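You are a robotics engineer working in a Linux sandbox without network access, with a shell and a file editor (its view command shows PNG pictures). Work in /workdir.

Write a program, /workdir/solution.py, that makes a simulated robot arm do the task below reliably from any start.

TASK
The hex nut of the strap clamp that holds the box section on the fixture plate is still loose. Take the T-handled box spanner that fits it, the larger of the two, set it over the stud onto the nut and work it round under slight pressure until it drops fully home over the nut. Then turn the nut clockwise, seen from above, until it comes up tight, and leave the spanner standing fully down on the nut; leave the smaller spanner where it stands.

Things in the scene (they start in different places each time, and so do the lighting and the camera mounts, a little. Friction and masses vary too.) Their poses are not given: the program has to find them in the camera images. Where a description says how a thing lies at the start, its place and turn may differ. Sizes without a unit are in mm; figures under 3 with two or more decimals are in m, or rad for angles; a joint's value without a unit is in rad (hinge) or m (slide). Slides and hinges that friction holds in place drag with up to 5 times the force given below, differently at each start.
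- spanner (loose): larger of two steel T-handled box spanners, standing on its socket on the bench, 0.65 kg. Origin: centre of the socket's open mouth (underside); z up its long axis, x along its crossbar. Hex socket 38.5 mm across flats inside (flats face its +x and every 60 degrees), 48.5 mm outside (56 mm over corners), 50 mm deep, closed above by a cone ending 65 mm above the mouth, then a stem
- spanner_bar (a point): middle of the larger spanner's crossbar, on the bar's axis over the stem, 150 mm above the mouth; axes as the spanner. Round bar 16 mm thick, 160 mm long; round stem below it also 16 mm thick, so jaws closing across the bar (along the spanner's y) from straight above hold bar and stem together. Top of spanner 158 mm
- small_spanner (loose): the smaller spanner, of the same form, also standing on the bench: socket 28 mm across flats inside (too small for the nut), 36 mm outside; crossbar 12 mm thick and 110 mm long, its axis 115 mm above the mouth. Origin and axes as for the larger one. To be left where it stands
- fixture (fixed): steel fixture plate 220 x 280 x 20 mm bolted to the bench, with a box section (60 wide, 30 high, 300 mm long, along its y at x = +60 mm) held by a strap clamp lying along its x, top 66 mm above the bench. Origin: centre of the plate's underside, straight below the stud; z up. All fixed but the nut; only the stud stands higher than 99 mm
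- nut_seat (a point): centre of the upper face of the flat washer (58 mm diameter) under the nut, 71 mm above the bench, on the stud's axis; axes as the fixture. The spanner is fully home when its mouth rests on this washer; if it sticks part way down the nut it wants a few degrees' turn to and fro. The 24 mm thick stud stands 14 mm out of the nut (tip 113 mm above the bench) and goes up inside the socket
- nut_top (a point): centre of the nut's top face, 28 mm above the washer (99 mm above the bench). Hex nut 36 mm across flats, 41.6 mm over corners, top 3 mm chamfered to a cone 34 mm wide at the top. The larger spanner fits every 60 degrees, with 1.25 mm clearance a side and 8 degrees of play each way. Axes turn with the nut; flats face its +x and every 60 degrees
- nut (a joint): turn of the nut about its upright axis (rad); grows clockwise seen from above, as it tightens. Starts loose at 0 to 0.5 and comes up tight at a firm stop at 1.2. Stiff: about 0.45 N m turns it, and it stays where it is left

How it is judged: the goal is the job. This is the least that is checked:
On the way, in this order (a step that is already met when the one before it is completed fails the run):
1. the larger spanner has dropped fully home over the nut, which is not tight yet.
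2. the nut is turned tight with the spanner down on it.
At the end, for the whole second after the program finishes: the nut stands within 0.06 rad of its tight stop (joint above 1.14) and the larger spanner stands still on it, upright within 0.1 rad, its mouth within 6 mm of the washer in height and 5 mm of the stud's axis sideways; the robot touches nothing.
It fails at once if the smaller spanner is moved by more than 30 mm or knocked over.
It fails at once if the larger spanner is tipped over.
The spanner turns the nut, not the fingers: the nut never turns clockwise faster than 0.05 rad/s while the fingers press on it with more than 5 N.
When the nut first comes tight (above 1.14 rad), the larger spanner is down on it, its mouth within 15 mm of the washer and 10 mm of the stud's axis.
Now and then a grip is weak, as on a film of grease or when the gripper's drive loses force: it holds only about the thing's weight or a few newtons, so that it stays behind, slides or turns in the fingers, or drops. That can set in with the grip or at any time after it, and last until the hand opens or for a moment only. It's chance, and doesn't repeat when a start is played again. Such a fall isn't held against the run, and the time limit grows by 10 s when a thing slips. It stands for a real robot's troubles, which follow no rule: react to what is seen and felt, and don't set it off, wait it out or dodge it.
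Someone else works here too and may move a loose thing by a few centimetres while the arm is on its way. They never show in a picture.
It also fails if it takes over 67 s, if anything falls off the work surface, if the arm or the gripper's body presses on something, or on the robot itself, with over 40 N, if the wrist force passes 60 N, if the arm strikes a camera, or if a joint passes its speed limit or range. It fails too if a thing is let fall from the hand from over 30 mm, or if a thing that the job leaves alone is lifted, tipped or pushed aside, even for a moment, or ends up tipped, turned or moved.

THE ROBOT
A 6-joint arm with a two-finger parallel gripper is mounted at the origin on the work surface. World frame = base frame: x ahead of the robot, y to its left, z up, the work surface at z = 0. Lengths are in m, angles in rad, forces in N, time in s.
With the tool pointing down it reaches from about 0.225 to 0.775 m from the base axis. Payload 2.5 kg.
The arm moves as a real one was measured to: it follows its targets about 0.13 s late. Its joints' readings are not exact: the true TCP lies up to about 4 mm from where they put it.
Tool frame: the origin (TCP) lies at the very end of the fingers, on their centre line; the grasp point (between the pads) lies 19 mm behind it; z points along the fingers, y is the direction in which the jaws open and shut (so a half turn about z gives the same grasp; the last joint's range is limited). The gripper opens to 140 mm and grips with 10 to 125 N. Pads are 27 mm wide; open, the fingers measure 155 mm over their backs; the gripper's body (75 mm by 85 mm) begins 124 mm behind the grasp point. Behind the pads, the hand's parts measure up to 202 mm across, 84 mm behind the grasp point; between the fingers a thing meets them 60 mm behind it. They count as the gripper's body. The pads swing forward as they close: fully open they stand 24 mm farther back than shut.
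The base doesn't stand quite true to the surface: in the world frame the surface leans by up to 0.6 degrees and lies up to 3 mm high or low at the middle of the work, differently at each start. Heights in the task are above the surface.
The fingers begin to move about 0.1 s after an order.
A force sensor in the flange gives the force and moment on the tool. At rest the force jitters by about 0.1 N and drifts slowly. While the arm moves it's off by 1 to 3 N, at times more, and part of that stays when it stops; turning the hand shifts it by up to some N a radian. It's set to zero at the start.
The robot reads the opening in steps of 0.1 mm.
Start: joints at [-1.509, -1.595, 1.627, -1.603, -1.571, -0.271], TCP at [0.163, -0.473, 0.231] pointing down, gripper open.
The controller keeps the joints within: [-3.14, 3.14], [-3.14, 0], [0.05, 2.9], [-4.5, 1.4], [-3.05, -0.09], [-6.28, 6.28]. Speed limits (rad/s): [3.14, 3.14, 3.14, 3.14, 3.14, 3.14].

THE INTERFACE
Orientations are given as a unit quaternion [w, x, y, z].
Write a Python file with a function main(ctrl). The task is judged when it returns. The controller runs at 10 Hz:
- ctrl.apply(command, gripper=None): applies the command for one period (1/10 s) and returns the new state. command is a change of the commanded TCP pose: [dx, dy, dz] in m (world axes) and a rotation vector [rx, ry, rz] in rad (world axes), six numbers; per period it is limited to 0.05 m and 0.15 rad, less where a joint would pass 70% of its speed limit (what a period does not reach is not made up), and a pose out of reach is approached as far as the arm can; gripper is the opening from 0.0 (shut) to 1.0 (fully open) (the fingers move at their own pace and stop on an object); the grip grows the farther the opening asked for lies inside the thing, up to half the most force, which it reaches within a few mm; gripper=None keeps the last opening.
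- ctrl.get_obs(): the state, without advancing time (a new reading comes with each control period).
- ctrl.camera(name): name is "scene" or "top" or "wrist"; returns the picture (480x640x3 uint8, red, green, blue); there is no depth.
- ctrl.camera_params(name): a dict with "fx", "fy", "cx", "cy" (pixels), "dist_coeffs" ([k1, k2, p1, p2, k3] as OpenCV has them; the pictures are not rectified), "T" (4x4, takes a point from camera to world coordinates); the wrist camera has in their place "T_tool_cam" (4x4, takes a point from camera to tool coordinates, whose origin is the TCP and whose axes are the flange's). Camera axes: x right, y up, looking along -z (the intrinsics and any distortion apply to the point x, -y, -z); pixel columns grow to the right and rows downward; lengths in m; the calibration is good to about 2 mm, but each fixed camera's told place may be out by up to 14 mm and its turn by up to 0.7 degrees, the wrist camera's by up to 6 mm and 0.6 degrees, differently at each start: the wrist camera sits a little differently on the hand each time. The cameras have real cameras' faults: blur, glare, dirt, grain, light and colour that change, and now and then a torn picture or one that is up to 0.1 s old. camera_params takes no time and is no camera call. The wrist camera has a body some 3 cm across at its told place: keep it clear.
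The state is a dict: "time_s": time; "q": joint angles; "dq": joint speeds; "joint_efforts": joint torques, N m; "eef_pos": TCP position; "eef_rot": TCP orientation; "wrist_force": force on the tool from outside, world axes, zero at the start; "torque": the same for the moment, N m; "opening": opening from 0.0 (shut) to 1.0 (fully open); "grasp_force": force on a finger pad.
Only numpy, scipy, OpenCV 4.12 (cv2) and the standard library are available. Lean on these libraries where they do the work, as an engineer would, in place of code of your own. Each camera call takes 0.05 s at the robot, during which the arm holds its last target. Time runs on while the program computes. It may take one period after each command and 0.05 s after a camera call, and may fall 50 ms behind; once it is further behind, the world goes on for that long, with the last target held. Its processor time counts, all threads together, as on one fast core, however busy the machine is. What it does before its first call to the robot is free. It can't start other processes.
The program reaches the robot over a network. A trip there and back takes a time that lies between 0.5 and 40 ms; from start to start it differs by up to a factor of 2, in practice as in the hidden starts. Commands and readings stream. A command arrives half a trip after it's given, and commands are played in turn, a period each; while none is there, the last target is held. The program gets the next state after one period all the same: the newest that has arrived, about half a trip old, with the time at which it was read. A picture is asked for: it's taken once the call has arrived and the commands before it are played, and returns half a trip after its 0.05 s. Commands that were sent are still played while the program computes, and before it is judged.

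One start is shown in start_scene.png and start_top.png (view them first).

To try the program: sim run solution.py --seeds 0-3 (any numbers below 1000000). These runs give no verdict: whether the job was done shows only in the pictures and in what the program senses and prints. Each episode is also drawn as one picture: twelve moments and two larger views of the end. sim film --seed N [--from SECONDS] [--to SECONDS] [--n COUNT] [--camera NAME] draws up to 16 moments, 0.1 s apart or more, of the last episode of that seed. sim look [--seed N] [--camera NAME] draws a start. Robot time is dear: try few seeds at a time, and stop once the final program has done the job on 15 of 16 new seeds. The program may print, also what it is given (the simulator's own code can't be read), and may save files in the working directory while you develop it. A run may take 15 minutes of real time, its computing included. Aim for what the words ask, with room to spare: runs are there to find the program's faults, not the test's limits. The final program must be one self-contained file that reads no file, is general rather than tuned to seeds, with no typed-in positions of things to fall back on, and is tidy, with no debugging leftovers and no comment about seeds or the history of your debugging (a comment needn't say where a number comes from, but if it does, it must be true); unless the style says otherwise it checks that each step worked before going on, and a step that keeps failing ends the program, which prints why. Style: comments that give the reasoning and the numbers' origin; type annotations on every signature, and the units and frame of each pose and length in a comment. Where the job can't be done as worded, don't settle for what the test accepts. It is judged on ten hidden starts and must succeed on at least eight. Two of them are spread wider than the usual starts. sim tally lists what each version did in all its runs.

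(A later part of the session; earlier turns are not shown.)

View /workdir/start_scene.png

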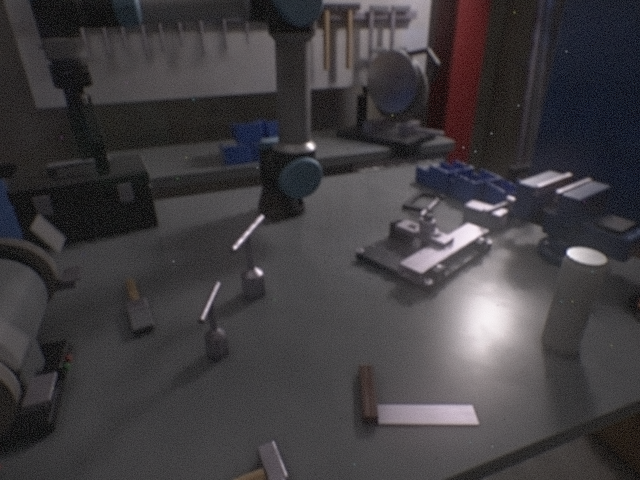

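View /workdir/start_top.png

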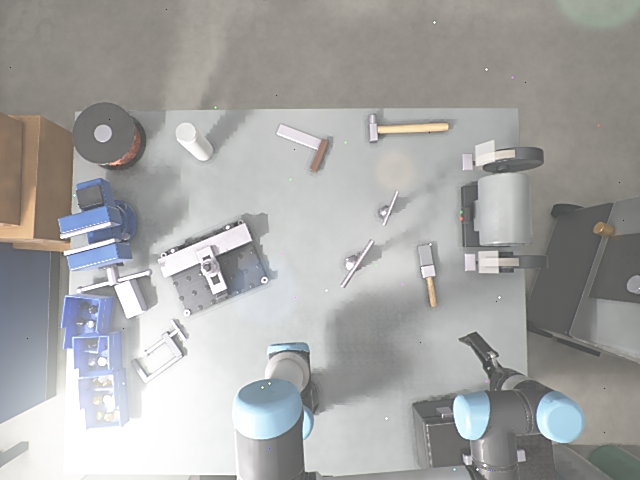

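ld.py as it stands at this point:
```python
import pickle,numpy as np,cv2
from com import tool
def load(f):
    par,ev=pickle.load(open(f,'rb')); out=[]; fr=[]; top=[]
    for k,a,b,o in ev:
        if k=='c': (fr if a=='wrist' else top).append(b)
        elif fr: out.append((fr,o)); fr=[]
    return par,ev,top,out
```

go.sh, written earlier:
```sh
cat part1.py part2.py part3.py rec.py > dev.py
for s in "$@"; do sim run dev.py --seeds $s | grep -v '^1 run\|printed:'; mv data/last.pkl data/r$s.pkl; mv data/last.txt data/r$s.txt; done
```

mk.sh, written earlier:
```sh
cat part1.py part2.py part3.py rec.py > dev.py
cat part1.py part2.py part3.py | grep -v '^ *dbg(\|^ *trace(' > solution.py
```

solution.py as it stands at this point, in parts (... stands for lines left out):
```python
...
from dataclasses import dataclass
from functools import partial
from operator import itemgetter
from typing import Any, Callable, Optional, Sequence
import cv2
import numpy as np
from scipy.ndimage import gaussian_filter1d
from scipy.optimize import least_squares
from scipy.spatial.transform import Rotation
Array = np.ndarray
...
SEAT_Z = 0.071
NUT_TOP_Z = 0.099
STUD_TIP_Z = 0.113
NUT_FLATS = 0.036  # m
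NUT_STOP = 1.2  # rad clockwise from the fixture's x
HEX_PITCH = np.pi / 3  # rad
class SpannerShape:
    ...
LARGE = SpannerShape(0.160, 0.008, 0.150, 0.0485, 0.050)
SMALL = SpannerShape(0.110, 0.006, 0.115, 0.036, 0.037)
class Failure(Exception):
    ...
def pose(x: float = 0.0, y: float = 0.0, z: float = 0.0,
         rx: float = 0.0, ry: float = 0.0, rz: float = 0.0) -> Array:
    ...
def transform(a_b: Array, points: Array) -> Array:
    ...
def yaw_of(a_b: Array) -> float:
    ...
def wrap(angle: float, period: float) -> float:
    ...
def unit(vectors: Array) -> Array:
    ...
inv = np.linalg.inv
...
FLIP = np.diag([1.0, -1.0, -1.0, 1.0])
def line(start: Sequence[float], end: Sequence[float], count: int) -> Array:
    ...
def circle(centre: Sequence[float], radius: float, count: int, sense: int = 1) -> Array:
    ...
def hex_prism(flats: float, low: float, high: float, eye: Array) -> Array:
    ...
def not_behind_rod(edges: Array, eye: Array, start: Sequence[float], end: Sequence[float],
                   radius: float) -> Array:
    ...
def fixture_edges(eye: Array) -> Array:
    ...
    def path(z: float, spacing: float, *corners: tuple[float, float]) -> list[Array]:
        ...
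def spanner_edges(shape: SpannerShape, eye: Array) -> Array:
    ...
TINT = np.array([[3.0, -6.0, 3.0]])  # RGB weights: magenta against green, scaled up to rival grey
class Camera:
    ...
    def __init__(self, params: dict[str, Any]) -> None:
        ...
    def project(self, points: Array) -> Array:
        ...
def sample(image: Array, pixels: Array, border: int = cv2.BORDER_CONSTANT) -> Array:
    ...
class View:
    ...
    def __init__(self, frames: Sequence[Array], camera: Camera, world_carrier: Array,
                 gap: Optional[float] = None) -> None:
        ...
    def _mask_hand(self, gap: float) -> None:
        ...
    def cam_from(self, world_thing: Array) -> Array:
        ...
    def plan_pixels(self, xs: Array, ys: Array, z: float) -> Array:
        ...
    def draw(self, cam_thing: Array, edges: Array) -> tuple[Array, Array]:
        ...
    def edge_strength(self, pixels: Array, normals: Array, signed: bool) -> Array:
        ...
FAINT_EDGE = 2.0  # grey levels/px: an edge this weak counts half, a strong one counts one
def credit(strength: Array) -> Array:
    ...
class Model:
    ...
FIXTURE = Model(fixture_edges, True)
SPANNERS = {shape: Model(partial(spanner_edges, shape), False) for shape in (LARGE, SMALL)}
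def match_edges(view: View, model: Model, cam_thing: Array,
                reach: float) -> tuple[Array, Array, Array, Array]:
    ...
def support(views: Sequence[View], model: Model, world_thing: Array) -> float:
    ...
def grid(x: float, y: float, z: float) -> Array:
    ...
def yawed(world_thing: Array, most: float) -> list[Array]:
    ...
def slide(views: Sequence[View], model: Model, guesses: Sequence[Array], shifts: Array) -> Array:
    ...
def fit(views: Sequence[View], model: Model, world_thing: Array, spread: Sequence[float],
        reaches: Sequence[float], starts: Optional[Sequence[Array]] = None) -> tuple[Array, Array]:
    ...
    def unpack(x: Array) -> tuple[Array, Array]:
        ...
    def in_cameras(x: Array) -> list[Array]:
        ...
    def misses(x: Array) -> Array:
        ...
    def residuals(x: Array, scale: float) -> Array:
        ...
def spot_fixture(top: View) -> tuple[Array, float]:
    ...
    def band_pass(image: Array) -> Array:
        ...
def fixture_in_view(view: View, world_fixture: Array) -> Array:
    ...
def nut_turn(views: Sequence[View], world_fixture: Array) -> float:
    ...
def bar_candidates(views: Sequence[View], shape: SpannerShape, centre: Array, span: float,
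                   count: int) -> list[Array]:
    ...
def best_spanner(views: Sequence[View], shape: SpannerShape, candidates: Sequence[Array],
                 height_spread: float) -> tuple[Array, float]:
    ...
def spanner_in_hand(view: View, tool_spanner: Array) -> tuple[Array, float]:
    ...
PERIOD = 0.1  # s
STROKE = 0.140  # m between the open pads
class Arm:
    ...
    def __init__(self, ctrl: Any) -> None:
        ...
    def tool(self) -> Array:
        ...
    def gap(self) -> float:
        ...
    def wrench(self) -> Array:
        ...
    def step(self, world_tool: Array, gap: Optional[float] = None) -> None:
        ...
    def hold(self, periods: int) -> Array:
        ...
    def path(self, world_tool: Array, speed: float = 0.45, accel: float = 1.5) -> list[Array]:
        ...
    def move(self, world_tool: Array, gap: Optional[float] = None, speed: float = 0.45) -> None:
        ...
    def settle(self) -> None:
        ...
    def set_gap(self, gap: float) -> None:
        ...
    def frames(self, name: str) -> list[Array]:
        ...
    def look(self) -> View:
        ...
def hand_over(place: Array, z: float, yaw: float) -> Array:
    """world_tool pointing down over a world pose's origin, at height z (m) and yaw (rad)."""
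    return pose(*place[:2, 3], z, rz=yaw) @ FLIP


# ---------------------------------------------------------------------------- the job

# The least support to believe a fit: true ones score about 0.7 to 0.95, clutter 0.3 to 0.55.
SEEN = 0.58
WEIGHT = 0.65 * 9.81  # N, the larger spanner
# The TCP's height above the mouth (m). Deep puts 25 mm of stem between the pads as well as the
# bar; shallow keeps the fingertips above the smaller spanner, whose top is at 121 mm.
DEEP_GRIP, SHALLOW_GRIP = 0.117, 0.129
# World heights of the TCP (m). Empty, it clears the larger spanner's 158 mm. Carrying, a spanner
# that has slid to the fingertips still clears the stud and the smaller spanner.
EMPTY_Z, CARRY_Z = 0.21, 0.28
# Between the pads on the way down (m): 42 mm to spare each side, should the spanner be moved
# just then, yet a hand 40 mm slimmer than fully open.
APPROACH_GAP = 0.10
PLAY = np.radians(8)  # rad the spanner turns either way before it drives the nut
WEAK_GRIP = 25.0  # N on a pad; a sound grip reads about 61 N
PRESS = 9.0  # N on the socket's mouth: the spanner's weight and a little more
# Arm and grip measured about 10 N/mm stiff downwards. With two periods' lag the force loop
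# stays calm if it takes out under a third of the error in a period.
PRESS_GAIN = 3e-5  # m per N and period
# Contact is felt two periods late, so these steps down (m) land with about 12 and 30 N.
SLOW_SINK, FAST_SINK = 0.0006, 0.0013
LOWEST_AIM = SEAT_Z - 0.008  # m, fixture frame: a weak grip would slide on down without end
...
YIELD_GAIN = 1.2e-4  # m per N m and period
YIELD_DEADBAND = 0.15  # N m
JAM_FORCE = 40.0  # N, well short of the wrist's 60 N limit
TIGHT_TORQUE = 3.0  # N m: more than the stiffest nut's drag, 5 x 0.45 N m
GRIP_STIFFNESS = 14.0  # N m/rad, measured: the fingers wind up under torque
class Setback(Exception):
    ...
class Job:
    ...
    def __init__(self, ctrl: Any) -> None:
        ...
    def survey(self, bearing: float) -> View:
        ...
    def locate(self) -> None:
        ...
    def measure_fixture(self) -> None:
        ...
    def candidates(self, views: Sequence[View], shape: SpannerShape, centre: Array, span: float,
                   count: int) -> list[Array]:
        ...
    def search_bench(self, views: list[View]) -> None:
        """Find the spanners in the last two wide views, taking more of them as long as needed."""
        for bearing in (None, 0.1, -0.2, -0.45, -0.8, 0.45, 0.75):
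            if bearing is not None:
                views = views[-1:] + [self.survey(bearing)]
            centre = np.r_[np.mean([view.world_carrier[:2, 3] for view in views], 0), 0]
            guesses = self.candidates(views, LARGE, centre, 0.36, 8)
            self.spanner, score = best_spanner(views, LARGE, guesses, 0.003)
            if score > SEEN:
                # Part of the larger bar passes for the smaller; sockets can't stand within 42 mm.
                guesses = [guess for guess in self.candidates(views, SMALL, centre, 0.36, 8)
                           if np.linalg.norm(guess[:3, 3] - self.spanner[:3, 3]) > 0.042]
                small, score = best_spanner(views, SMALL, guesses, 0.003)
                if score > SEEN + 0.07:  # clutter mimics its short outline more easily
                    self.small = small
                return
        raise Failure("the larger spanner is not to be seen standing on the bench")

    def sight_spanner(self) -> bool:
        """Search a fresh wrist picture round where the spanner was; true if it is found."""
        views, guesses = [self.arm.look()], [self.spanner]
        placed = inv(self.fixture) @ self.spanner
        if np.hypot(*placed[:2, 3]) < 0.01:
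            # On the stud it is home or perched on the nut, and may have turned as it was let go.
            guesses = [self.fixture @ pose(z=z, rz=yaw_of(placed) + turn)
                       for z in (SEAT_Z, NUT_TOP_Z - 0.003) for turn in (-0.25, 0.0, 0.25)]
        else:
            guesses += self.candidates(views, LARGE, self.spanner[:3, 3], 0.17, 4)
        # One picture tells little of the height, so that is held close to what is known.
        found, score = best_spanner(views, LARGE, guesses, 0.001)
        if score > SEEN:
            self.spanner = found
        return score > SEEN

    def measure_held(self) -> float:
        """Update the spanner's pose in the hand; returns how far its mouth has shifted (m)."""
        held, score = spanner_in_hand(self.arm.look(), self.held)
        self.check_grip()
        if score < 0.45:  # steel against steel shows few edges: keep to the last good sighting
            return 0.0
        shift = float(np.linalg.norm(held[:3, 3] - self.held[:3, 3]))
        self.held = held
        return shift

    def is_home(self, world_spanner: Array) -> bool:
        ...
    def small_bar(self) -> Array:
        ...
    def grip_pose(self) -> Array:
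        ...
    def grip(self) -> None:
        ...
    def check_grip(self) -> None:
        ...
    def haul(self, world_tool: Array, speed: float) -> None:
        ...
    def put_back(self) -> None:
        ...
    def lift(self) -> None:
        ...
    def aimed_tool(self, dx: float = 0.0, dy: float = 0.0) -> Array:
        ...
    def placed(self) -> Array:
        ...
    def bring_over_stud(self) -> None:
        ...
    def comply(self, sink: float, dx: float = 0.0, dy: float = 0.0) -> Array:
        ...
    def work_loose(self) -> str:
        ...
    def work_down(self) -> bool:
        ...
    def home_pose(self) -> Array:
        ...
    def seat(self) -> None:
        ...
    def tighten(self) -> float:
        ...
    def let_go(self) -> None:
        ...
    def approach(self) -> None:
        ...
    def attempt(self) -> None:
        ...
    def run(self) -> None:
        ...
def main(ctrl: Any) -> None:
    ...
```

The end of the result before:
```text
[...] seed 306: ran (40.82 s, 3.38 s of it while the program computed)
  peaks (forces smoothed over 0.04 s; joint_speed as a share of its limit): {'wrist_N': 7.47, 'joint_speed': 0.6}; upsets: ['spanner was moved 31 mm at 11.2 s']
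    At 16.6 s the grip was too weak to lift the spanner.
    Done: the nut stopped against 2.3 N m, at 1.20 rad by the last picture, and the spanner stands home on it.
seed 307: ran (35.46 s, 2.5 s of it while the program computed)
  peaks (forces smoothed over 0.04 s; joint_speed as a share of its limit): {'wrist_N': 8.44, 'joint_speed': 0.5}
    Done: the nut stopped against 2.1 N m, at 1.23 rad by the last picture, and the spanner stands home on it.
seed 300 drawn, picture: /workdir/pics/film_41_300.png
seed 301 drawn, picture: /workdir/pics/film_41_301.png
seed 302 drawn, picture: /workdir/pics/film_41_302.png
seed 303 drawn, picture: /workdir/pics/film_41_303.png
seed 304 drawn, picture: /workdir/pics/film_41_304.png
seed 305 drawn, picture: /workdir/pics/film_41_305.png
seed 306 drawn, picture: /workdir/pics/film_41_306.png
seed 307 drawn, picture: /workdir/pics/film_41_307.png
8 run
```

```bash
cd /workdir; bash go.sh 306 307| grep -v fixview; python3 -c "
from ld import *
np.set_printoptions(suppress=True,precision=2)
par,ev,top,V=load('data/r306.pkl')
for k,a,b,o in ev:
    if k=='a' and 13.4<o['time_s']<17: print(o['time_s'],o['eef_pos']*1000,o['wrist_force'],o['torque'],round(o['opening']*140,1),round(o['grasp_force'],1))
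cv2.imwrite('m1.png',cv2.resize(np.hstack([v[0][0][:,170:470] for v in V[6:9]+load('data/r307.pkl')[3][-1:]])[...,::-1],None,fx=1.6,fy=1.6))"
```

View /workdir/m1.png

```text
seed 306: ran (41.31 s, 3.57 s of it while the program computed)
  peaks (forces smoothed over 0.04 s; joint_speed as a share of its limit): {'wrist_N': 7.56, 'joint_speed': 0.6}; upsets: ['spanner was moved 31 mm at 11.3 s']
    fixture [549.1  22.    1.3  13.7  -2.5 323.7] [-0.9 -4.8  1.2  1.6 -9.   0.1] 0.969 0.11
    large [ 520.5 -355.4   -5.8   16.8   -3.9 2471.8] 0.753
    small [ 427.9 -135.6   -0.1   13.2   -1.4  350.9] 0.65
    sight 12.558 [ 492.1 -367.9   -4.4   16.2   -1.7 2474.8] 0.803
    sight 13.983 [ 491.9 -368.9   -3.3   13.8   -3.9 2497.5] 0.6
    grip 15.125 [   0.   -0. -117.    0.    0.    0.] 0.014 62.363
    held 15.817 [  -0.2   -0.1 -117.9    0.5   -3.     0.2] 0.44
    lift 0.0 3.969
    held 16.433 [  -0.2   -0.  -124.     0.1   -4.    -1.9] 0.656
    At 16.8 s the grip was too weak to lift the spanner.
    sight 18.558 [ 492.2 -368.7   -2.9   14.1   -0.9 2491.5] 0.691
    sight 19.9 [ 491.6 -368.5   -2.    14.5   -2.1 2492.8] 0.684
    grip 21.05 [   0.    0. -117.    0.    0.   -0.] 0.014 61.805
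    held 21.733 [  -0.1   -0.1 -117.1    0.3    0.8   -1.2] 0.637
    lift 0.0 -0.164
    held 25.458 [   0.1    0.  -117.     0.6   -0.2   -1.7] 0.841
    seat 32.792 [   0.5   -0.3   71.2   -0.6   -0.5 1953.7]
    tight 37.992 1.062 2.314 1.186 0.014
    sight 39.783 [ 548.7   21.5   71.4   14.4   -1.6 1081.6] 0.858
    final [  0.    0.5  70.1   0.9   0.7 757.9] 0.003
    Done: the nut stopped against 2.3 N m, at 1.20 rad by the last picture, and the spanner stands home on it.
    END 40.0083
seed 306 drawn, picture: /workdir/pics/film_42_306.png
seed 307: ran (35.49 s, 2.63 s of it while the program computed)
  peaks (forces smoothed over 0.04 s; joint_speed as a share of its limit): {'wrist_N': 8.45, 'joint_speed': 0.5}
    fixture [476.5 126.9   0.7  11.7   3.4 379. ] [-5.9  0.7  1.5  1.  -3.  -1.4] 0.969 0.058
    large [ 504.4 -256.1   -2.9   11.4    0.9 1722.3] 0.718
    small [ 429.5 -206.4   -2.7   11.4    3.5  565. ] 0.717
    sight 12.5 [ 503.3 -258.1   -1.9   13.2    4.6 1705.9] 0.827
    sight 13.817 [ 503.3 -258.7   -2.6   14.7    4.5 1705.3] 0.854
    grip 14.95 [   0.   -0. -117.   -0.    0.    0.] 0.014 61.822
    held 15.642 [   0.2   -0.1 -117.5    0.2   -1.2    3.4] 0.723
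    lift 0.001 -1.69
    held 19.358 [   0.1   -0.1 -118.     0.1   -2.     5.7] 0.765
    seat 26.883 [  0.3  -0.3  70.   -0.2  -0.2 961.8]
    tight 32.183 0.76 2.099 1.195 0.014
    sight 33.983 [477.  126.1  72.6   9.6   2.9  81.1] 0.776
    final [   0.2   -0.    71.9   -2.1    0.3 -297.9] -0.005
    Done: the nut stopped against 2.1 N m, at 1.21 rad by the last picture, and the spanner stands home on it.
    END 34.1833
seed 307 drawn, picture: /workdir/pics/film_43_307.png
13.4917 [ 495.13 -368.07  123.48] [-0.69 -3.91 -1.14] [-0.08  0.06  0.09] 100.0 0.0
13.5917 [ 492.68 -369.16  115.58] [-0.06 -4.41 -0.88] [-0.08  0.04  0.1 ] 100.0 0.0
13.6917 [ 492.04 -369.61  113.22] [-0.34 -4.12 -0.28] [-0.05  0.01  0.08] 100.0 0.0
13.7917 [ 491.91 -369.73  112.71] [-0.48 -3.6   0.33] [-0.06  0.    0.08] 100.0 0.0
14.325 [ 491.84 -369.78  112.64] [-0.31 -3.83  0.78] [-0.06  0.01  0.08] 100.0 0.0
14.425 [ 491.53 -370.24  113.26] [-0.16 -4.21  0.45] [-0.07  0.02  0.1 ] 100.0 0.0
14.525 [ 491.43 -370.41  113.6 ] [-0.52 -3.91  0.18] [-0.06  0.03  0.08] 79.8 0.0
14.625 [ 491.4  -370.51  113.67] [-0.17 -3.82  0.3 ] [-0.06  0.02  0.09] 54.7 0.0
14.725 [ 491.39 -370.51  113.69] [-0.09 -3.83  0.27] [-0.06  0.    0.07] 31.2 0.0
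14.825 [ 491.38 -370.49  113.68] [ 0.19 -3.95  0.06] [-0.05  0.01  0.09] 30.0 0.0
14.925 [ 491.39 -370.5   113.7 ] [ 0.12 -3.8   0.14] [-0.05  0.01  0.08] 30.0 0.0
15.025 [ 491.54 -370.57  113.93] [-2.04 -5.43 -0.56] [-0.28  0.57  0.05] 14.0 62.1
15.125 [ 491.49 -370.57  113.91] [ 0.18 -4.35  1.71] [0.01 0.05 0.1 ] 14.0 62.4
15.225 [ 491.36 -370.49  113.96] [-0.53 -4.75 -2.48] [-0.18  0.01  0.1 ] 14.0 61.7
15.325 [ 491.28 -370.39  115.17] [-0.23 -4.93 -2.02] [-0.12  0.06  0.09] 15.4 15.1
15.425 [ 491.35 -370.42  118.21] [-0.59 -4.3  -0.8 ] [-0.09  0.04  0.07] 15.4 13.7
15.525 [ 491.39 -370.5   120.56] [-0.56 -4.11 -1.89] [-0.07  0.01  0.1 ] 15.4 13.0
15.625 [ 491.4  -370.47  121.35] [-0.49 -3.86 -1.51] [-0.07 -0.    0.09] 15.4 12.7
16.05 [ 491.38 -370.49  121.62] [-0.11 -4.27 -2.2 ] [-0.12 -0.06  0.1 ] 15.4 13.7
16.15 [ 491.38 -370.48  121.64] [-0.28 -4.21 -2.39] [-0.11 -0.06  0.09] 15.4 13.7
16.25 [ 491.39 -370.45  121.63] [-0.17 -4.32 -2.38] [-0.11 -0.05  0.09] 15.4 13.7
16.6667 [ 491.33 -370.45  121.67] [ 0.18 -4.03 -2.75] [-0.13 -0.08  0.09] 15.4 13.7
16.7667 [ 491.17 -370.35  122.37] [-0.41 -4.02 -2.85] [-0.1  -0.1   0.08] 15.4 13.7
16.8667 [ 490.95 -370.26  123.21] [-0.45 -3.87 -1.33] [-0.07 -0.08  0.09] 15.4 13.7
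16.9667 [ 490.85 -370.26  123.66] [-0.46 -4.07 -0.39] [-0.04  0.    0.1 ] 35.6 0.0
```

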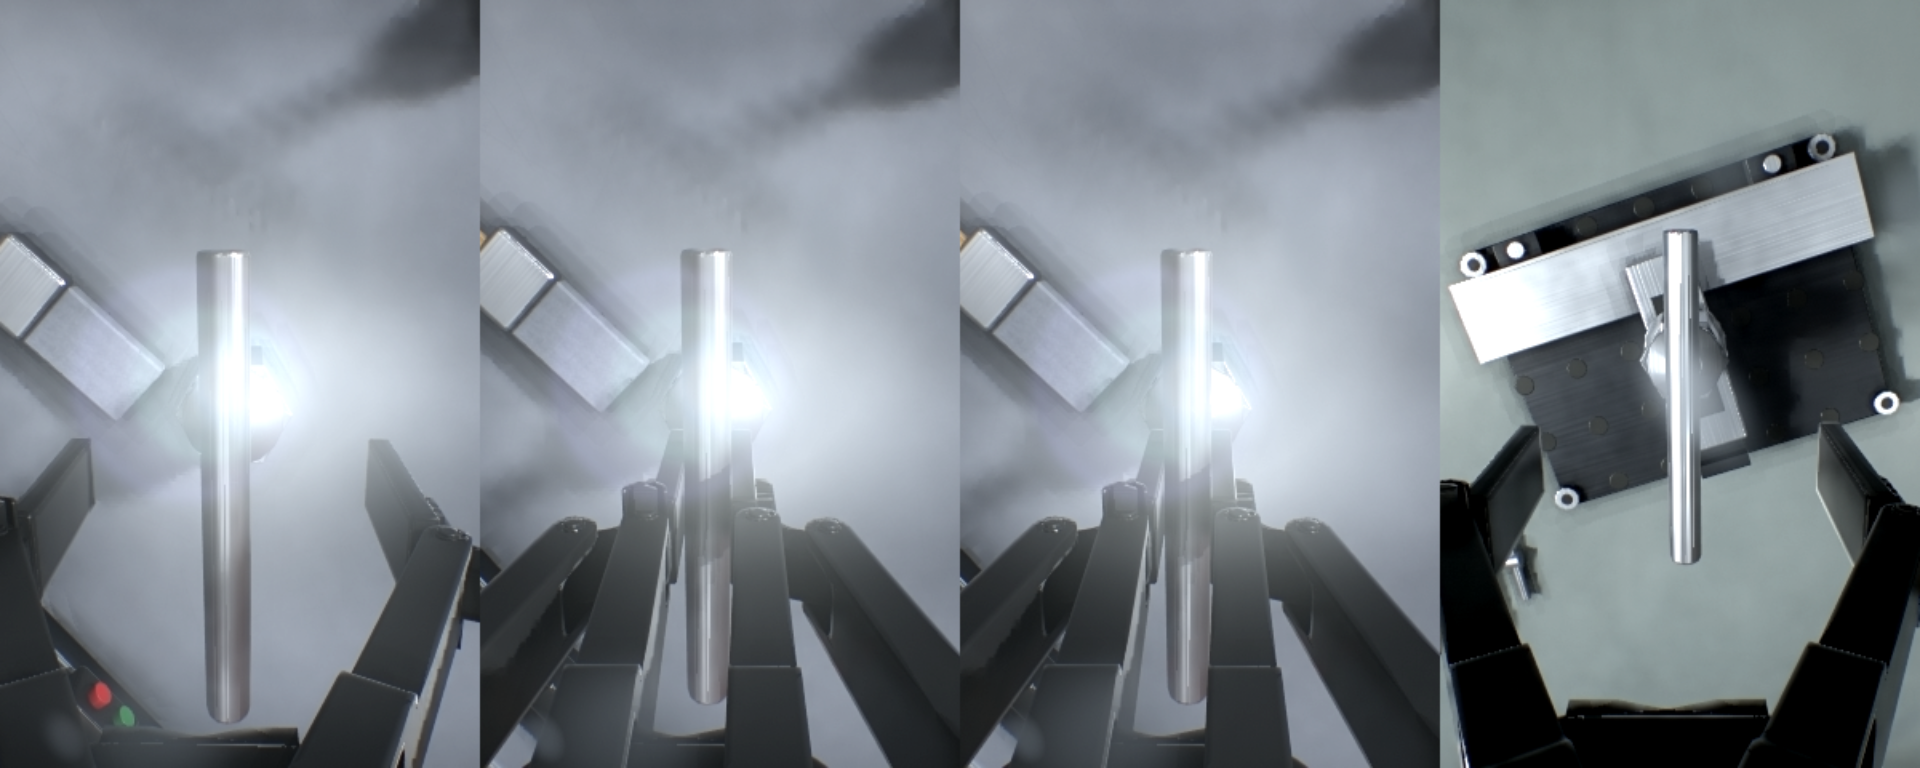

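```bash
cd /workdir; python3 - <<'E'
s=open('part3.py').read()
s=s.replace("WEAK_GRIP = 25.0","WEAK_GRIP = 45.0")
s=s.replace('''        if score > SEEN:
            self.spanner = found
        return score > SEEN
''','''        # Glare can drown half the outline: less will do to confirm that nothing has changed.
        unmoved = np.linalg.norm(found[:3, 3] - self.spanner[:3, 3]) < 0.003
        seen = score > (STILL_SEEN if unmoved else SEEN)
        if seen:
            self.spanner = found
        return seen
''')
s=s.replace("SEEN = 0.58\n","SEEN = 0.58\nSTILL_SEEN = 0.45  # the same for a fit that only confirms an earlier one\n").replace("if score < 0.45:  # steel against steel shows few edges: keep to the last good sighting","if score < STILL_SEEN:  # steel on steel shows few edges: keep to the last good sighting")
open('part3.py','w').write(s)
E
bash mk.sh; awk 'length>100{print FILENAME":"NR}' solution.py; sim run solution.py --seeds 400-407 | grep -v 'printed:'; sed -n '1,/^# -* the job/p' solution.py | sed -n '1,60p;180,275p;425,560p'
```

```text
seed 400: ran (36.11 s, 2.57 s of it while the program computed)
  peaks (forces smoothed over 0.04 s; joint_speed as a share of its limit): {'wrist_N': 6.41, 'joint_speed': 0.56}
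    Done: the nut stopped against 2.3 N m, at 1.20 rad by the last picture, and the spanner stands home on it.
seed 401: ran (35.4 s, 2.75 s of it while the program computed)
  peaks (forces smoothed over 0.04 s; joint_speed as a share of its limit): {'wrist_N': 6.41, 'joint_speed': 0.42}; upsets: ['spanner was moved 19 mm at 12.8 s']
    Done: the nut stopped against 2.4 N m, at 1.20 rad by the last picture, and the spanner stands home on it.
seed 402: ran (35.15 s, 2.54 s of it while the program computed)
  peaks (forces smoothed over 0.04 s; joint_speed as a share of its limit): {'wrist_N': 8.77, 'joint_speed': 0.42}; upsets: ['spanner was moved 20 mm at 11.7 s']
    Done: the nut stopped against 2.4 N m, at 1.20 rad by the last picture, and the spanner stands home on it.
seed 403: ran (34.47 s, 2.46 s of it while the program computed)
  peaks (forces smoothed over 0.04 s; joint_speed as a share of its limit): {'wrist_N': 6.85, 'joint_speed': 0.42}; upsets: ['spanner was moved 28 mm at 11.7 s']
    Done: the nut stopped against 2.1 N m, at 1.23 rad by the last picture, and the spanner stands home on it.
seed 404: ran (35.28 s, 2.85 s of it while the program computed)
  peaks (forces smoothed over 0.04 s; joint_speed as a share of its limit): {'wrist_N': 8.98, 'joint_speed': 0.42}; upsets: ['spanner was moved 27 mm at 12.2 s']
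    Done: the nut stopped against 2.3 N m, at 1.20 rad by the last picture, and the spanner stands home on it.
seed 405: ran (34.94 s, 2.79 s of it while the program computed)
  peaks (forces smoothed over 0.04 s; joint_speed as a share of its limit): {'wrist_N': 6.84, 'joint_speed': 0.42}
    Done: the nut stopped against 2.3 N m, at 1.20 rad by the last picture, and the spanner stands home on it.
seed 406: ran (34.32 s, 2.7 s of it while the program computed)
  peaks (forces smoothed over 0.04 s; joint_speed as a share of its limit): {'wrist_N': 8.11, 'joint_speed': 0.42}
    Done: the nut stopped against 2.3 N m, at 1.20 rad by the last picture, and the spanner stands home on it.
seed 407: ran (33.8 s, 2.68 s of it while the program computed)
  peaks (forces smoothed over 0.04 s; joint_speed as a share of its limit): {'wrist_N': 7.79, 'joint_speed': 0.42}
    Done: the nut stopped against 2.4 N m, at 1.20 rad by the last picture, and the spanner stands home on it.
seed 400 drawn, picture: /workdir/pics/film_51_400.png
seed 401 drawn, picture: /workdir/pics/film_51_401.png
seed 402 drawn, picture: /workdir/pics/film_51_402.png
seed 403 drawn, picture: /workdir/pics/film_51_403.png
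seed 404 drawn, picture: /workdir/pics/film_51_404.png
seed 405 drawn, picture: /workdir/pics/film_51_405.png
seed 406 drawn, picture: /workdir/pics/film_51_406.png
seed 407 drawn, picture: /workdir/pics/film_51_407.png
8 run
"""Tighten the strap clamp's nut with the larger T-handled box spanner.

1. The top camera finds the fixture roughly.
2. Wrist pictures from three sides give the fixture's pose, the nut's turn and, in the same
   fit, the wrist camera's true seat on the hand.
3. The spanner is found in wrist pictures, gripped across its bar and measured in the hand.
4. It is lowered over the stud and worked round under slight pressure until it is home.
5. It is turned clockwise until the stop is felt, let go, and checked in a last picture.

Units are m, rad, s, N and N m; px is pixels. A pose named a_b is a 4x4 matrix that takes
points from frame b to frame a. The frames world, tool, fixture and spanner are the task's;
"cam" is OpenCV's camera frame (x right, y down, z ahead). Yaw is anticlockwise from above.
"""
from dataclasses import dataclass
from functools import partial
from operator import itemgetter
from typing import Any, Callable, Optional, Sequence

import cv2
import numpy as np
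from scipy.ndimage import gaussian_filter1d
from scipy.optimize import least_squares
from scipy.spatial.transform import Rotation

Array = np.ndarray

# Heights in the fixture frame (m) and the nut's figures, from the task.
SEAT_Z = 0.071
NUT_TOP_Z = 0.099
STUD_TIP_Z = 0.113
NUT_FLATS = 0.036  # m
NUT_STOP = 1.2  # rad clockwise from the fixture's x
HEX_PITCH = np.pi / 3  # rad


@dataclass(frozen=True)
class SpannerShape:
    """Sizes in m; heights are above the mouth, in the spanner's frame."""
    bar_length: float
    bar_radius: float
    bar_z: float
    socket_flats: float
    socket_z: float


# From the task, but for the smaller socket's height, which is scaled from the larger one's.
LARGE = SpannerShape(0.160, 0.008, 0.150, 0.0485, 0.050)
SMALL = SpannerShape(0.110, 0.006, 0.115, 0.036, 0.037)


class Failure(Exception):
    """A step cannot be done; the message says why."""


# ---------------------------------------------------------------------------- geometry

def pose(x: float = 0.0, y: float = 0.0, z: float = 0.0,
         rx: float = 0.0, ry: float = 0.0, rz: float = 0.0) -> Array:
    """Pose from a shift (m) and a rotation vector (rad), both in the parent frame."""
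    result = np.eye(4)

# ---------------------------------------------------------------------------- pictures

TINT = np.array([[3.0, -6.0, 3.0]])  # RGB weights: magenta against green, scaled up to rival grey


class Camera:
    """A lens and its mount: cam's pose in the tool frame (wrist) or the world (fixed)."""

    def __init__(self, params: dict[str, Any]) -> None:
        self.focal = np.array([params["fx"], params["fy"]])  # px
        self.centre = np.array([params["cx"], params["cy"]])  # px
        self.distortion = params["dist_coeffs"]
        self.mount = np.asarray(params.get("T_tool_cam", params.get("T"))) @ FLIP

    def project(self, points: Array) -> Array:
        """Pixels of points (..., 3; m, cam frame), by OpenCV's lens model.

        cv2.projectPoints also works out Jacobians, which is too slow for whole maps.
        """
        depth = np.maximum(points[..., 2], 1e-3)
        x, y = points[..., 0] / depth, points[..., 1] / depth
        k1, k2, p1, p2, k3 = self.distortion
        r2 = np.minimum(x * x + y * y, 1.5)  # the polynomial folds back outside the picture
        radial = 1 + r2 * (k1 + r2 * (k2 + r2 * k3))
        bent = np.stack([x * radial + 2 * p1 * x * y + p2 * (r2 + 2 * x * x),
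                         y * radial + 2 * p2 * x * y + p1 * (r2 + 2 * y * y)], -1)
        return bent * self.focal + self.centre


def sample(image: Array, pixels: Array, border: int = cv2.BORDER_CONSTANT) -> Array:
    """The image's values at pixels (rows, columns, 2); by default zero outside it."""
    return cv2.remap(image, pixels.astype(np.float32), None, cv2.INTER_LINEAR, borderMode=border)


class View:
    """A picture, its gradients and where it was taken from."""

    def __init__(self, frames: Sequence[Array], camera: Camera, world_carrier: Array,
                 gap: Optional[float] = None) -> None:
        """world_carrier: pose of what the camera is mounted on. gap: between the pads (m)."""
        a, b, c = frames
        # The median of three frames drops a torn or stale one and thins the grain.
        median = np.maximum(np.minimum(a, b), np.minimum(np.maximum(a, b), c)).astype(np.float32)
        self.grey = cv2.GaussianBlur(cv2.cvtColor(median, cv2.COLOR_RGB2GRAY), (0, 0), 0.8)
        # Steel can be just as grey as the bench, which is greener, though.
        tint = cv2.GaussianBlur(cv2.transform(median, TINT), (0, 0), 1.2)
        self.camera, self.world_carrier = camera, world_carrier
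        self.clear = np.zeros_like(self.grey)  # 1 where the scene shows
        self.clear[3:-3, 3:-3] = 1
        if gap is not None:
            self._mask_hand(gap)
        self.gradient = cv2.merge([cv2.Sobel(image, -1, dx, 1 - dx, scale=1 / 8) * self.clear
                                   for dx in (1, 0) for image in (self.grey, tint)])

    def _mask_hand(self, gap: float) -> None:
        """Blank the hand. Each section is (half x, inner y, outer y, z) in m, tool frame."""
        inner, tip = gap / 2, -0.024 * (gap / 0.14) ** 2
        sections = [(0.016, inner, inner + 0.014, tip + 0.002),
                    (0.016, inner, inner + 0.024, tip - 0.065),
                    (0.022, inner, inner + 0.055, tip - 0.075),
                    (0.022, min(inner, 0.02), 0.075, -0.172),
                    (0.038, 0.0, 0.045, -0.173)]
        for side in (-1, 1):
            for pair in zip(sections, sections[1:]):
                corners = np.array([(sign * x, side * y, z) for x, y0, y1, z in pair
                                    for y in (y0, y1) for sign in (-1, 1)])
                pixels = self.camera.project(transform(inv(self.camera.mount), corners))
                cv2.fillConvexPoly(self.clear, cv2.convexHull(pixels.astype(np.int32)), 0)

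    def cam_from(self, world_thing: Array) -> Array:
        """The thing's pose in the cam frame, by the mount as it is now known."""
        return inv(self.world_carrier @ self.camera.mount) @ world_thing

    def plan_pixels(self, xs: Array, ys: Array, z: float) -> Array:
        """Pixels of a level grid (m, world frame): a row per y and a column per x."""
        grid = np.stack(np.broadcast_arrays(xs[None, :], ys[:, None], z), -1)
        return self.camera.project(transform(self.cam_from(np.eye(4)), grid))

    def draw(self, cam_thing: Array, edges: Array) -> tuple[Array, Array]:
        """Pixels of edge samples, and their unit normals towards the edge's left."""
        pixels = self.camera.project(transform(cam_thing, edges[:, :3]))
        ahead = self.camera.project(transform(cam_thing, edges[:, :3] + 1e-3 * edges[:, 3:]))
        return pixels, unit(ahead - pixels)[:, ::-1] * [1, -1]

    def edge_strength(self, pixels: Array, normals: Array, signed: bool) -> Array:
        """Gradient (grey levels/px) across each edge less that along it; a row per sample."""
        gradient = sample(self.gradient, pixels)
        nx, ny = normals[:, :1, None], normals[:, 1:, None]
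        across = gradient[..., :2] * nx + gradient[..., 2:] * ny  # of grey and of tint
        along = gradient[..., :2] * ny - gradient[..., 2:] * nx
        if signed:
            return np.maximum(across[..., 0] - abs(along[..., 0]), 0)
        strength = np.maximum(abs(across) - abs(along), 0)
        return np.sqrt(strength[..., 0] ** 2 + strength[..., 1] ** 2)

    return fit([view], FIXTURE, rough, (0.005, 0.005, 0.006, 0.01, 0.01, 0.03), (8, 4, 2))[0]


def nut_turn(views: Sequence[View], world_fixture: Array) -> float:
    """The nut's joint value (rad, clockwise), as the turn at which its hexagon shows best."""
    # One sixth of a turn, centred on the 0 to 0.5 rad in which the nut starts.
    turns = 0.25 + np.linspace(-HEX_PITCH / 2, HEX_PITCH / 2, 60, endpoint=False)
    scores = np.zeros(len(turns))
    for i, turn in enumerate(turns):
        for view in views:
            cam_nut = view.cam_from(world_fixture @ pose(rz=-turn))
            edges = hex_prism(NUT_FLATS, SEAT_Z, NUT_TOP_Z - 0.003, inv(cam_nut)[:3, 3])
            pixels, normals = view.draw(cam_nut, edges)
            scores[i] += credit(view.edge_strength(pixels[:, None], normals, False) / 3).mean()
    return float(turns[gaussian_filter1d(scores, 2, mode="wrap").argmax()])


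def bar_candidates(views: Sequence[View], shape: SpannerShape, centre: Array, span: float,
                   count: int) -> list[Array]:
    """World poses of upright spanners, within span of centre (m, world), with a bar-like top."""
    cell = 0.003  # m; edges are taken at twice this resolution
    fine = np.arange(2 * round(2 * span / cell)) * cell / 2 - span
    # Edge directions at the bar's height, as doubled angles so that polarity does not matter.
    # Only what really is at that height adds up from one view to the next.
    field = np.zeros((len(fine) // 2, len(fine) // 2, 2), np.float32)
    for view in views:
        pixels = view.plan_pixels(centre[0] + fine, centre[1] + fine, centre[2] + shape.bar_z)
        plan = sample(view.grey, pixels, cv2.BORDER_REPLICATE)
        dx, dy = cv2.Sobel(plan, -1, 1, 0, scale=1 / 8), cv2.Sobel(plan, -1, 0, 1, scale=1 / 8)
        weight = sample(view.clear, pixels) / (dx * dx + dy * dy + (2 * FAINT_EDGE) ** 2)
        doubled = np.dstack([(dx * dx - dy * dy) * weight, 2 * dx * dy * weight])
        field += cv2.resize(doubled, field.shape[:2], interpolation=cv2.INTER_AREA)
    half = int(shape.bar_length / 2 / cell) + 6
    gx, gy = np.meshgrid(*[np.arange(-half, half + 1) * cell] * 2)
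    yaws, maps = np.radians(np.arange(0, 180, 4)), []
    for yaw in yaws:
        x, y = gx * np.cos(yaw) + gy * np.sin(yaw), gy * np.cos(yaw) - gx * np.sin(yaw)
        # Two parallel edges count for a bar, and against it where they run on past its ends.
        past = abs(x) - shape.bar_length / 2
        kernel = np.exp(-((abs(y) - shape.bar_radius) / cell) ** 2)
        kernel *= np.select([past < 0, past < 5 * cell], [1.0, -1.0])
        aligned = np.maximum(field @ np.float32([-np.cos(2 * yaw), -np.sin(2 * yaw)]), 0)
        maps.append(cv2.filter2D(aligned, -1, kernel.astype(np.float32),
                                 borderType=cv2.BORDER_CONSTANT))
    best, candidates = np.max(maps, 0), []
    for _ in range(count):
        column, row = cv2.minMaxLoc(best)[3]
        yaw = yaws[np.argmax([scores[row, column] for scores in maps])]
        candidates.append(pose(*(centre + (fine[2 * column], fine[2 * row], 0)), rz=yaw))
        cv2.circle(best, (column, row), 10, -np.inf, -1)
    return candidates


def best_spanner(views: Sequence[View], shape: SpannerShape, candidates: Sequence[Array],
                 height_spread: float) -> tuple[Array, float]:
    """world_spanner and its support: the candidate that the whole outline fits best.

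    height_spread (m) is how freely the fit may change a candidate's height.
    """
    model, trials = SPANNERS[shape], []
    spread = (0.005, 0.005, height_spread, 0.003, 0.003, 0.05)
    for candidate in candidates:
        rough = slide(views, model, yawed(candidate, 0.125), grid(0.012, 0.008, 0))
        found = fit(views, model, rough, spread, (5, 3, 2))[0]
        trials.append((found, support(views, model, found)))
    return max(trials, key=itemgetter(1), default=(np.eye(4), 0.0))


def spanner_in_hand(view: View, tool_spanner: Array) -> tuple[Array, float]:
    """tool_spanner as a wrist picture shows it, and its support, given what it was before.

    Flat jaws leave the spanner only three ways to slip: along its bar, along its stem, and
    swinging about the line between the pads. A slip is believed if it fits clearly better.
    """
    model, before = SPANNERS[LARGE], view.world_carrier @ tool_spanner
    bar = pose(z=LARGE.bar_z)
    swings = [bar @ pose(ry=swing) @ inv(bar) for swing in np.linspace(-0.04, 0.04, 5)]
    starts = [before]
    for z in np.arange(-0.036, 0.007, 0.006):  # m along the stem, down to the fingertips
        guesses = [before @ pose(z=z) @ swing for swing in swings]
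        starts.append(slide([view], model, guesses, grid(0.002, 0, 0.002)))
    trials = []
    for start in starts:
        found = fit([view], model, start, (0.001, 0.0002, 0.001, 0.001, 0.005, 0.002), (3, 2))[0]
        trials.append((inv(view.world_carrier) @ found, support([view], model, found)))
    slipped = max(trials, key=itemgetter(1))
    return slipped if slipped[1] > max(trials[0][1] + 0.13, 0.64) else trials[0]


# ---------------------------------------------------------------------------- the arm

PERIOD = 0.1  # s
STROKE = 0.140  # m between the open pads


class Arm:
    """The controller, with the commanded pose kept track of and smooth moves between poses."""

    def __init__(self, ctrl: Any) -> None:
        self.ctrl = ctrl
        self.state = ctrl.get_obs()
        self.camera = Camera(ctrl.camera_params("wrist"))
        self.target = self.tool  # commanded world_tool

    @property
    def tool(self) -> Array:
        """Measured world_tool."""
        turn = Rotation.from_quat(self.state["eef_rot"], scalar_first=True)
        return pose(*self.state["eef_pos"], *turn.as_rotvec())

    @property
    def gap(self) -> float:
        """Distance between the pads (m)."""
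        return self.state["opening"] * STROKE

    @property
    def wrench(self) -> Array:
        """Force (N) and moment (N m) on the tool, world axes, with the sensor's drift in it."""
        return np.r_[self.state["wrist_force"], self.state["torque"]]

    def step(self, world_tool: Array, gap: Optional[float] = None) -> None:
        """Command a nearby pose, and a gap between the pads (m), for one period."""
        turn = Rotation.from_matrix(world_tool[:3, :3] @ self.target[:3, :3].T).as_rotvec()
        command = np.r_[world_tool[:3, 3] - self.target[:3, 3], turn]
        self.state = self.ctrl.apply(command, None if gap is None else gap / STROKE)
        self.target = world_tool

    def hold(self, periods: int) -> Array:
        """Stand still; returns the mean wrench."""
        readings = []
        for _ in range(periods):
            self.step(self.target)
            readings.append(self.wrench)
        return np.mean(readings, 0)

    def path(self, world_tool: Array, speed: float = 0.45, accel: float = 1.5) -> list[Array]:
```

```bash
cd /workdir; sim run solution.py --seeds 408-415 | grep -v 'printed:\|drawn'; sim tally | tail -8; python3 -c "
import cv2,glob,numpy as np
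im=[cv2.resize(cv2.imread(glob.glob(f'pics/film_*_{s}.png')[0])[675:],(660,248),interpolation=cv2.INTER_AREA) for s in range(400,416)]; im+=[im[0]*0]*2
cv2.imwrite('m1.png',np.vstack([np.hstack(im[i:i+3]) for i in range(0,18,3)]))"
```

View /workdir/m1.png

```text
seed 408: ran (34.83 s, 2.71 s of it while the program computed)
  peaks (forces smoothed over 0.04 s; joint_speed as a share of its limit): {'wrist_N': 8.41, 'joint_speed': 0.42}; upsets: ['spanner was moved 26 mm at 11.2 s']
    Done: the nut stopped against 1.8 N m, at 1.20 rad by the last picture, and the spanner stands home on it.
seed 409: ran (34.51 s, 2.7 s of it while the program computed)
  peaks (forces smoothed over 0.04 s; joint_speed as a share of its limit): {'wrist_N': 7.39, 'joint_speed': 0.61}
    Done: the nut stopped against 2.3 N m, at 1.20 rad by the last picture, and the spanner stands home on it.
seed 410: ran (36.61 s, 2.68 s of it while the program computed)
  peaks (forces smoothed over 0.04 s; joint_speed as a share of its limit): {'wrist_N': 6.48, 'joint_speed': 0.68}
    Done: the nut stopped against 2.3 N m, at 1.20 rad by the last picture, and the spanner stands home on it.
seed 411: ran (36.28 s, 3.03 s of it while the program computed)
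  peaks (forces smoothed over 0.04 s; joint_speed as a share of its limit): {'wrist_N': 9.08, 'joint_speed': 0.42}; upsets: ['spanner was moved 29 mm at 13.2 s']
    Done: the nut stopped against 2.4 N m, at 1.19 rad by the last picture, and the spanner stands home on it.
seed 412: ran (34.72 s, 2.68 s of it while the program computed)
  peaks (forces smoothed over 0.04 s; joint_speed as a share of its limit): {'wrist_N': 7.86, 'joint_speed': 0.42}
    Done: the nut stopped against 2.2 N m, at 1.19 rad by the last picture, and the spanner stands home on it.
seed 413: ran (36.0 s, 2.63 s of it while the program computed)
  peaks (forces smoothed over 0.04 s; joint_speed as a share of its limit): {'wrist_N': 8.69, 'joint_speed': 0.42}; upsets: ['spanner was moved 29 mm at 12.8 s']
    Done: the nut stopped against 2.4 N m, at 1.19 rad by the last picture, and the spanner stands home on it.
seed 414: ran (34.15 s, 2.57 s of it while the program computed)
  peaks (forces smoothed over 0.04 s; joint_speed as a share of its limit): {'wrist_N': 7.75, 'joint_speed': 0.42}
    Done: the nut stopped against 2.3 N m, at 1.23 rad by the last picture, and the spanner stands home on it.
seed 415: ran (35.8 s, 2.52 s of it while the program computed)
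  peaks (forces smoothed over 0.04 s; joint_speed as a share of its limit): {'wrist_N': 7.58, 'joint_speed': 0.42}
    Done: the nut stopped against 1.8 N m, at 1.20 rad by the last picture, and the spanner stands home on it.
8 run
version 8, devi.py: 1 runs, on seeds 102; peak wrist force 9 N, highest fall 36 mm, largest shift of a thing to be left alone 0 mm
version 9, devi.py: 1 runs, on seeds 103; peak wrist force 27 N, highest fall 0 mm, largest shift of a thing to be left alone 0 mm
version 10, devi.py: 1 runs, on seeds 104; peak wrist force 7 N, highest fall 135 mm, largest shift of a thing to be left alone 0 mm
version 11, solution.py: 8 runs, on seeds 200-207; peak wrist force 10 N, highest fall 11 mm, largest shift of a thing to be left alone 0 mm
version 12, dev.py: 1 runs, on seeds 205; peak wrist force 9 N, highest fall 0 mm, largest shift of a thing to be left alone 0 mm
version 13, solution.py: 8 runs, on seeds 300-307; peak wrist force 9 N, highest fall 0 mm, largest shift of a thing to be left alone 0 mm
version 14, dev.py: 2 runs, on seeds 306-307; peak wrist force 8 N, highest fall 0 mm, largest shift of a thing to be left alone 0 mm
version 15, solution.py as it stands: 16 runs, on seeds 400-415; peak wrist force 9 N, highest fall 0 mm, largest shift of a thing to be left alone 0 mm
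```

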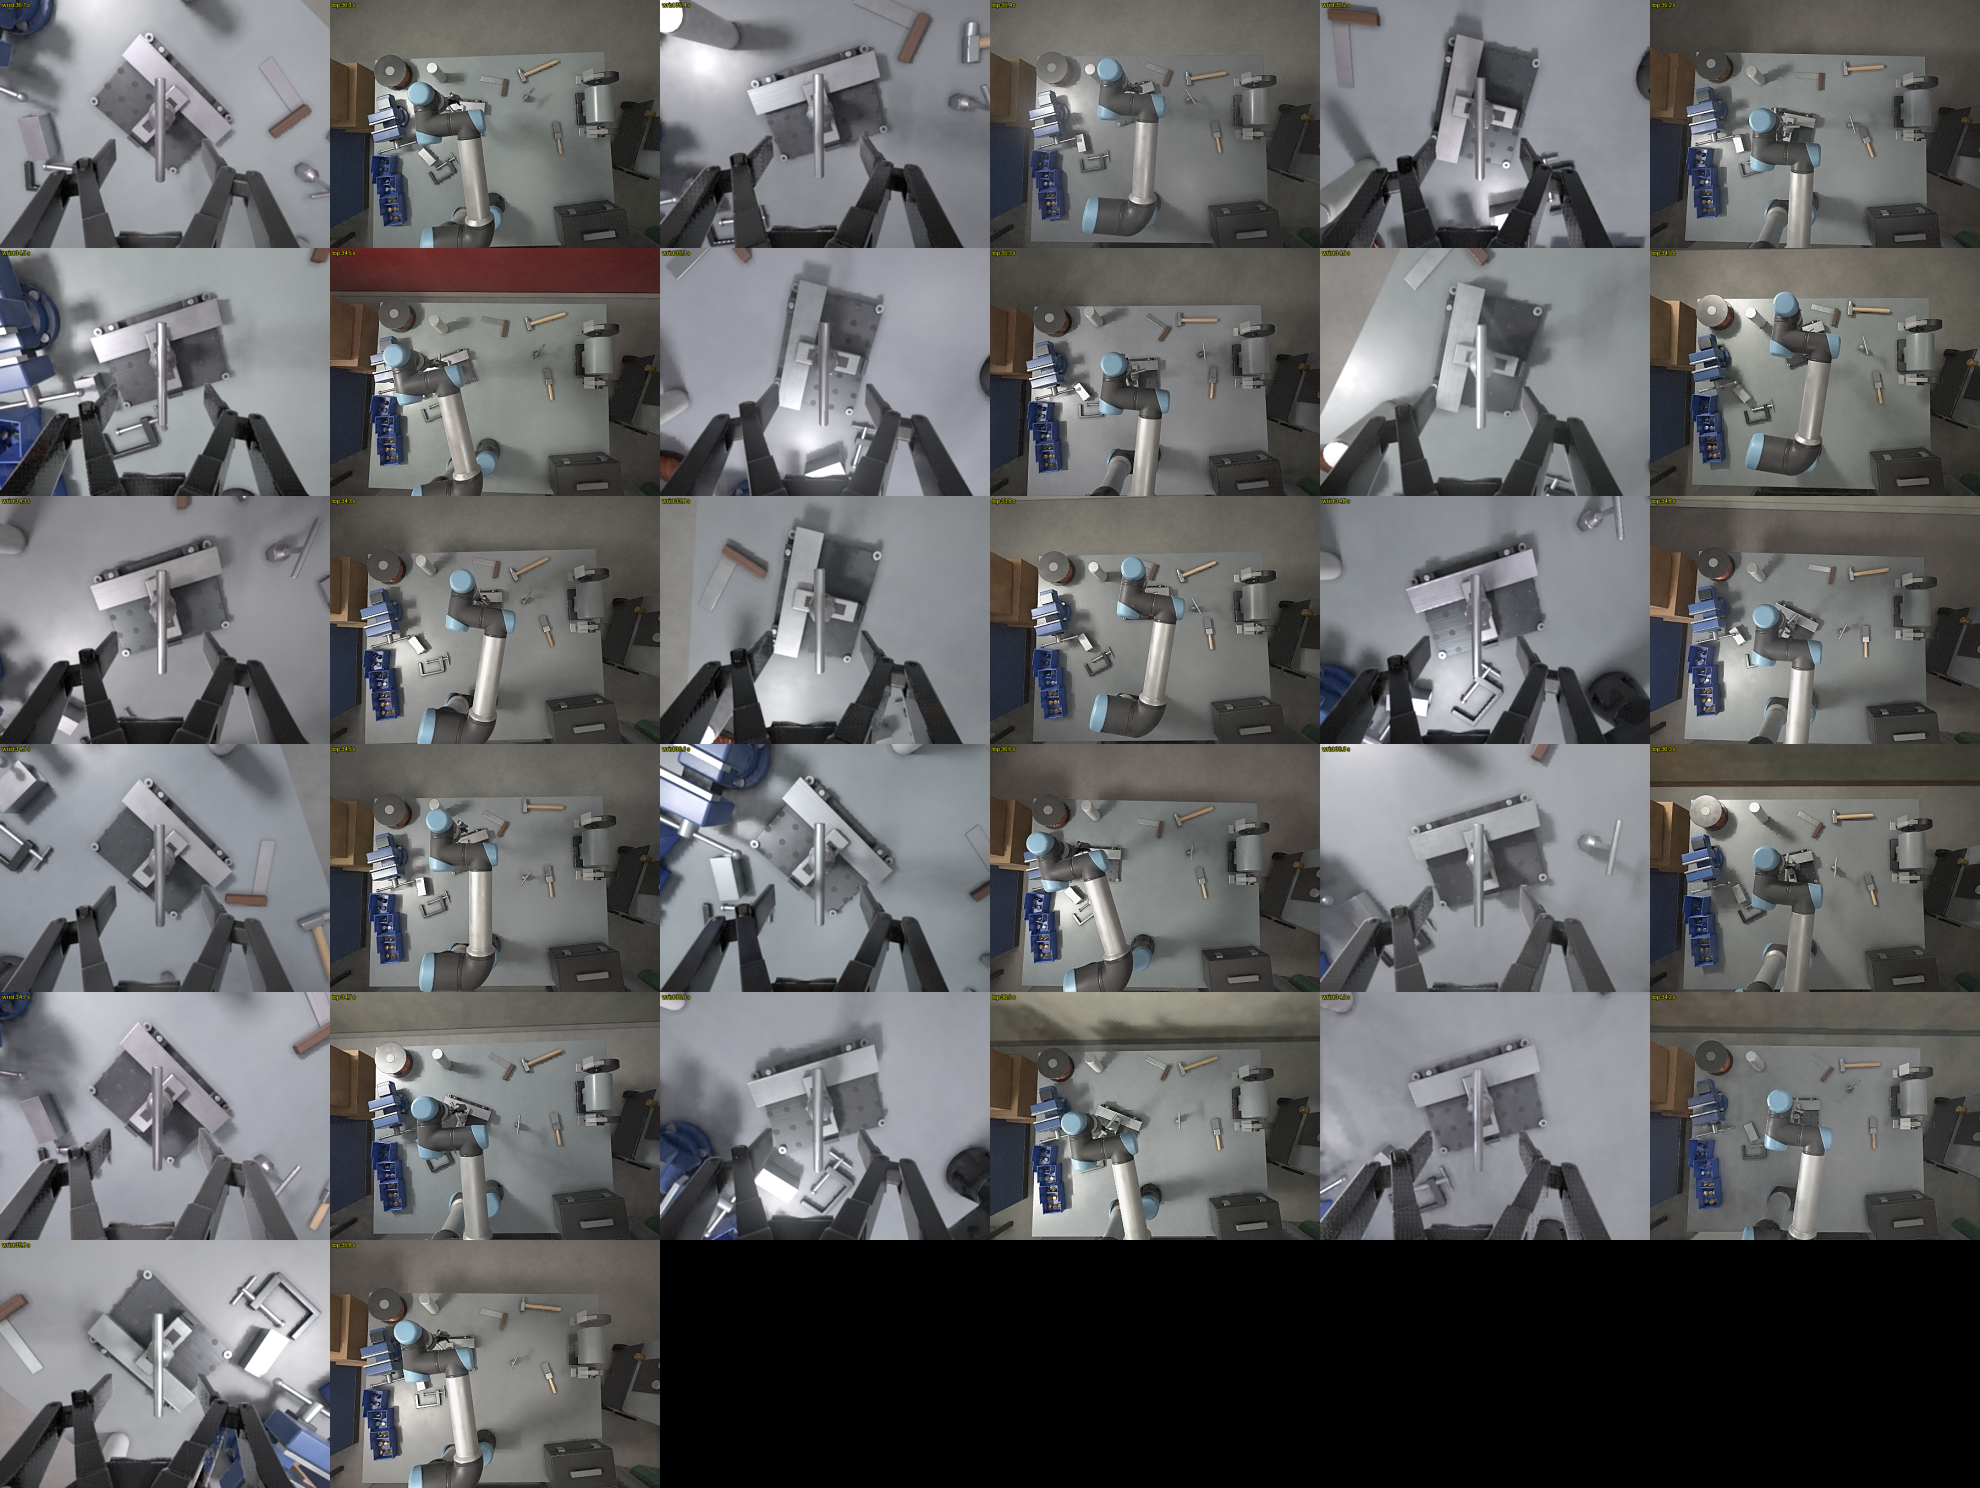

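```bash
cd /workdir; sim tally; grep -nE 'open\(|pickle|seed|dbg|lambda' solution.py; wc -l solution.py
```

```text
versions 1-3: 7 runs
version 4, dev.py: 1 runs, on seeds 2; peak wrist force 7 N, highest fall 0 mm, largest shift of a thing to be left alone 0 mm
version 5, dev.py: 6 runs, on seeds 9-10,15-16,37,39; peak wrist force 9 N, highest fall 0 mm, largest shift of a thing to be left alone 0 mm
version 6, dev.py: 6 runs, on seeds 100-105; peak wrist force 11 N, highest fall 0 mm, largest shift of a thing to be left alone 0 mm
version 7, devi.py: 1 runs, on seeds 105; peak wrist force 9 N, highest fall 0 mm, largest shift of a thing to be left alone 0 mm
version 8, devi.py: 1 runs, on seeds 102; peak wrist force 9 N, highest fall 36 mm, largest shift of a thing to be left alone 0 mm
version 9, devi.py: 1 runs, on seeds 103; peak wrist force 27 N, highest fall 0 mm, largest shift of a thing to be left alone 0 mm
version 10, devi.py: 1 runs, on seeds 104; peak wrist force 7 N, highest fall 135 mm, largest shift of a thing to be left alone 0 mm
version 11, solution.py: 8 runs, on seeds 200-207; peak wrist force 10 N, highest fall 11 mm, largest shift of a thing to be left alone 0 mm
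version 12, dev.py: 1 runs, on seeds 205; peak wrist force 9 N, highest fall 0 mm, largest shift of a thing to be left alone 0 mm
version 13, solution.py: 8 runs, on seeds 300-307; peak wrist force 9 N, highest fall 0 mm, largest shift of a thing to be left alone 0 mm
version 14, dev.py: 2 runs, on seeds 306-307; peak wrist force 8 N, highest fall 0 mm, largest shift of a thing to be left alone 0 mm
version 15, solution.py as it stands: 16 runs, on seeds 400-415; peak wrist force 9 N, highest fall 0 mm, largest shift of a thing to be left alone 0 mm
1058 solution.py
```

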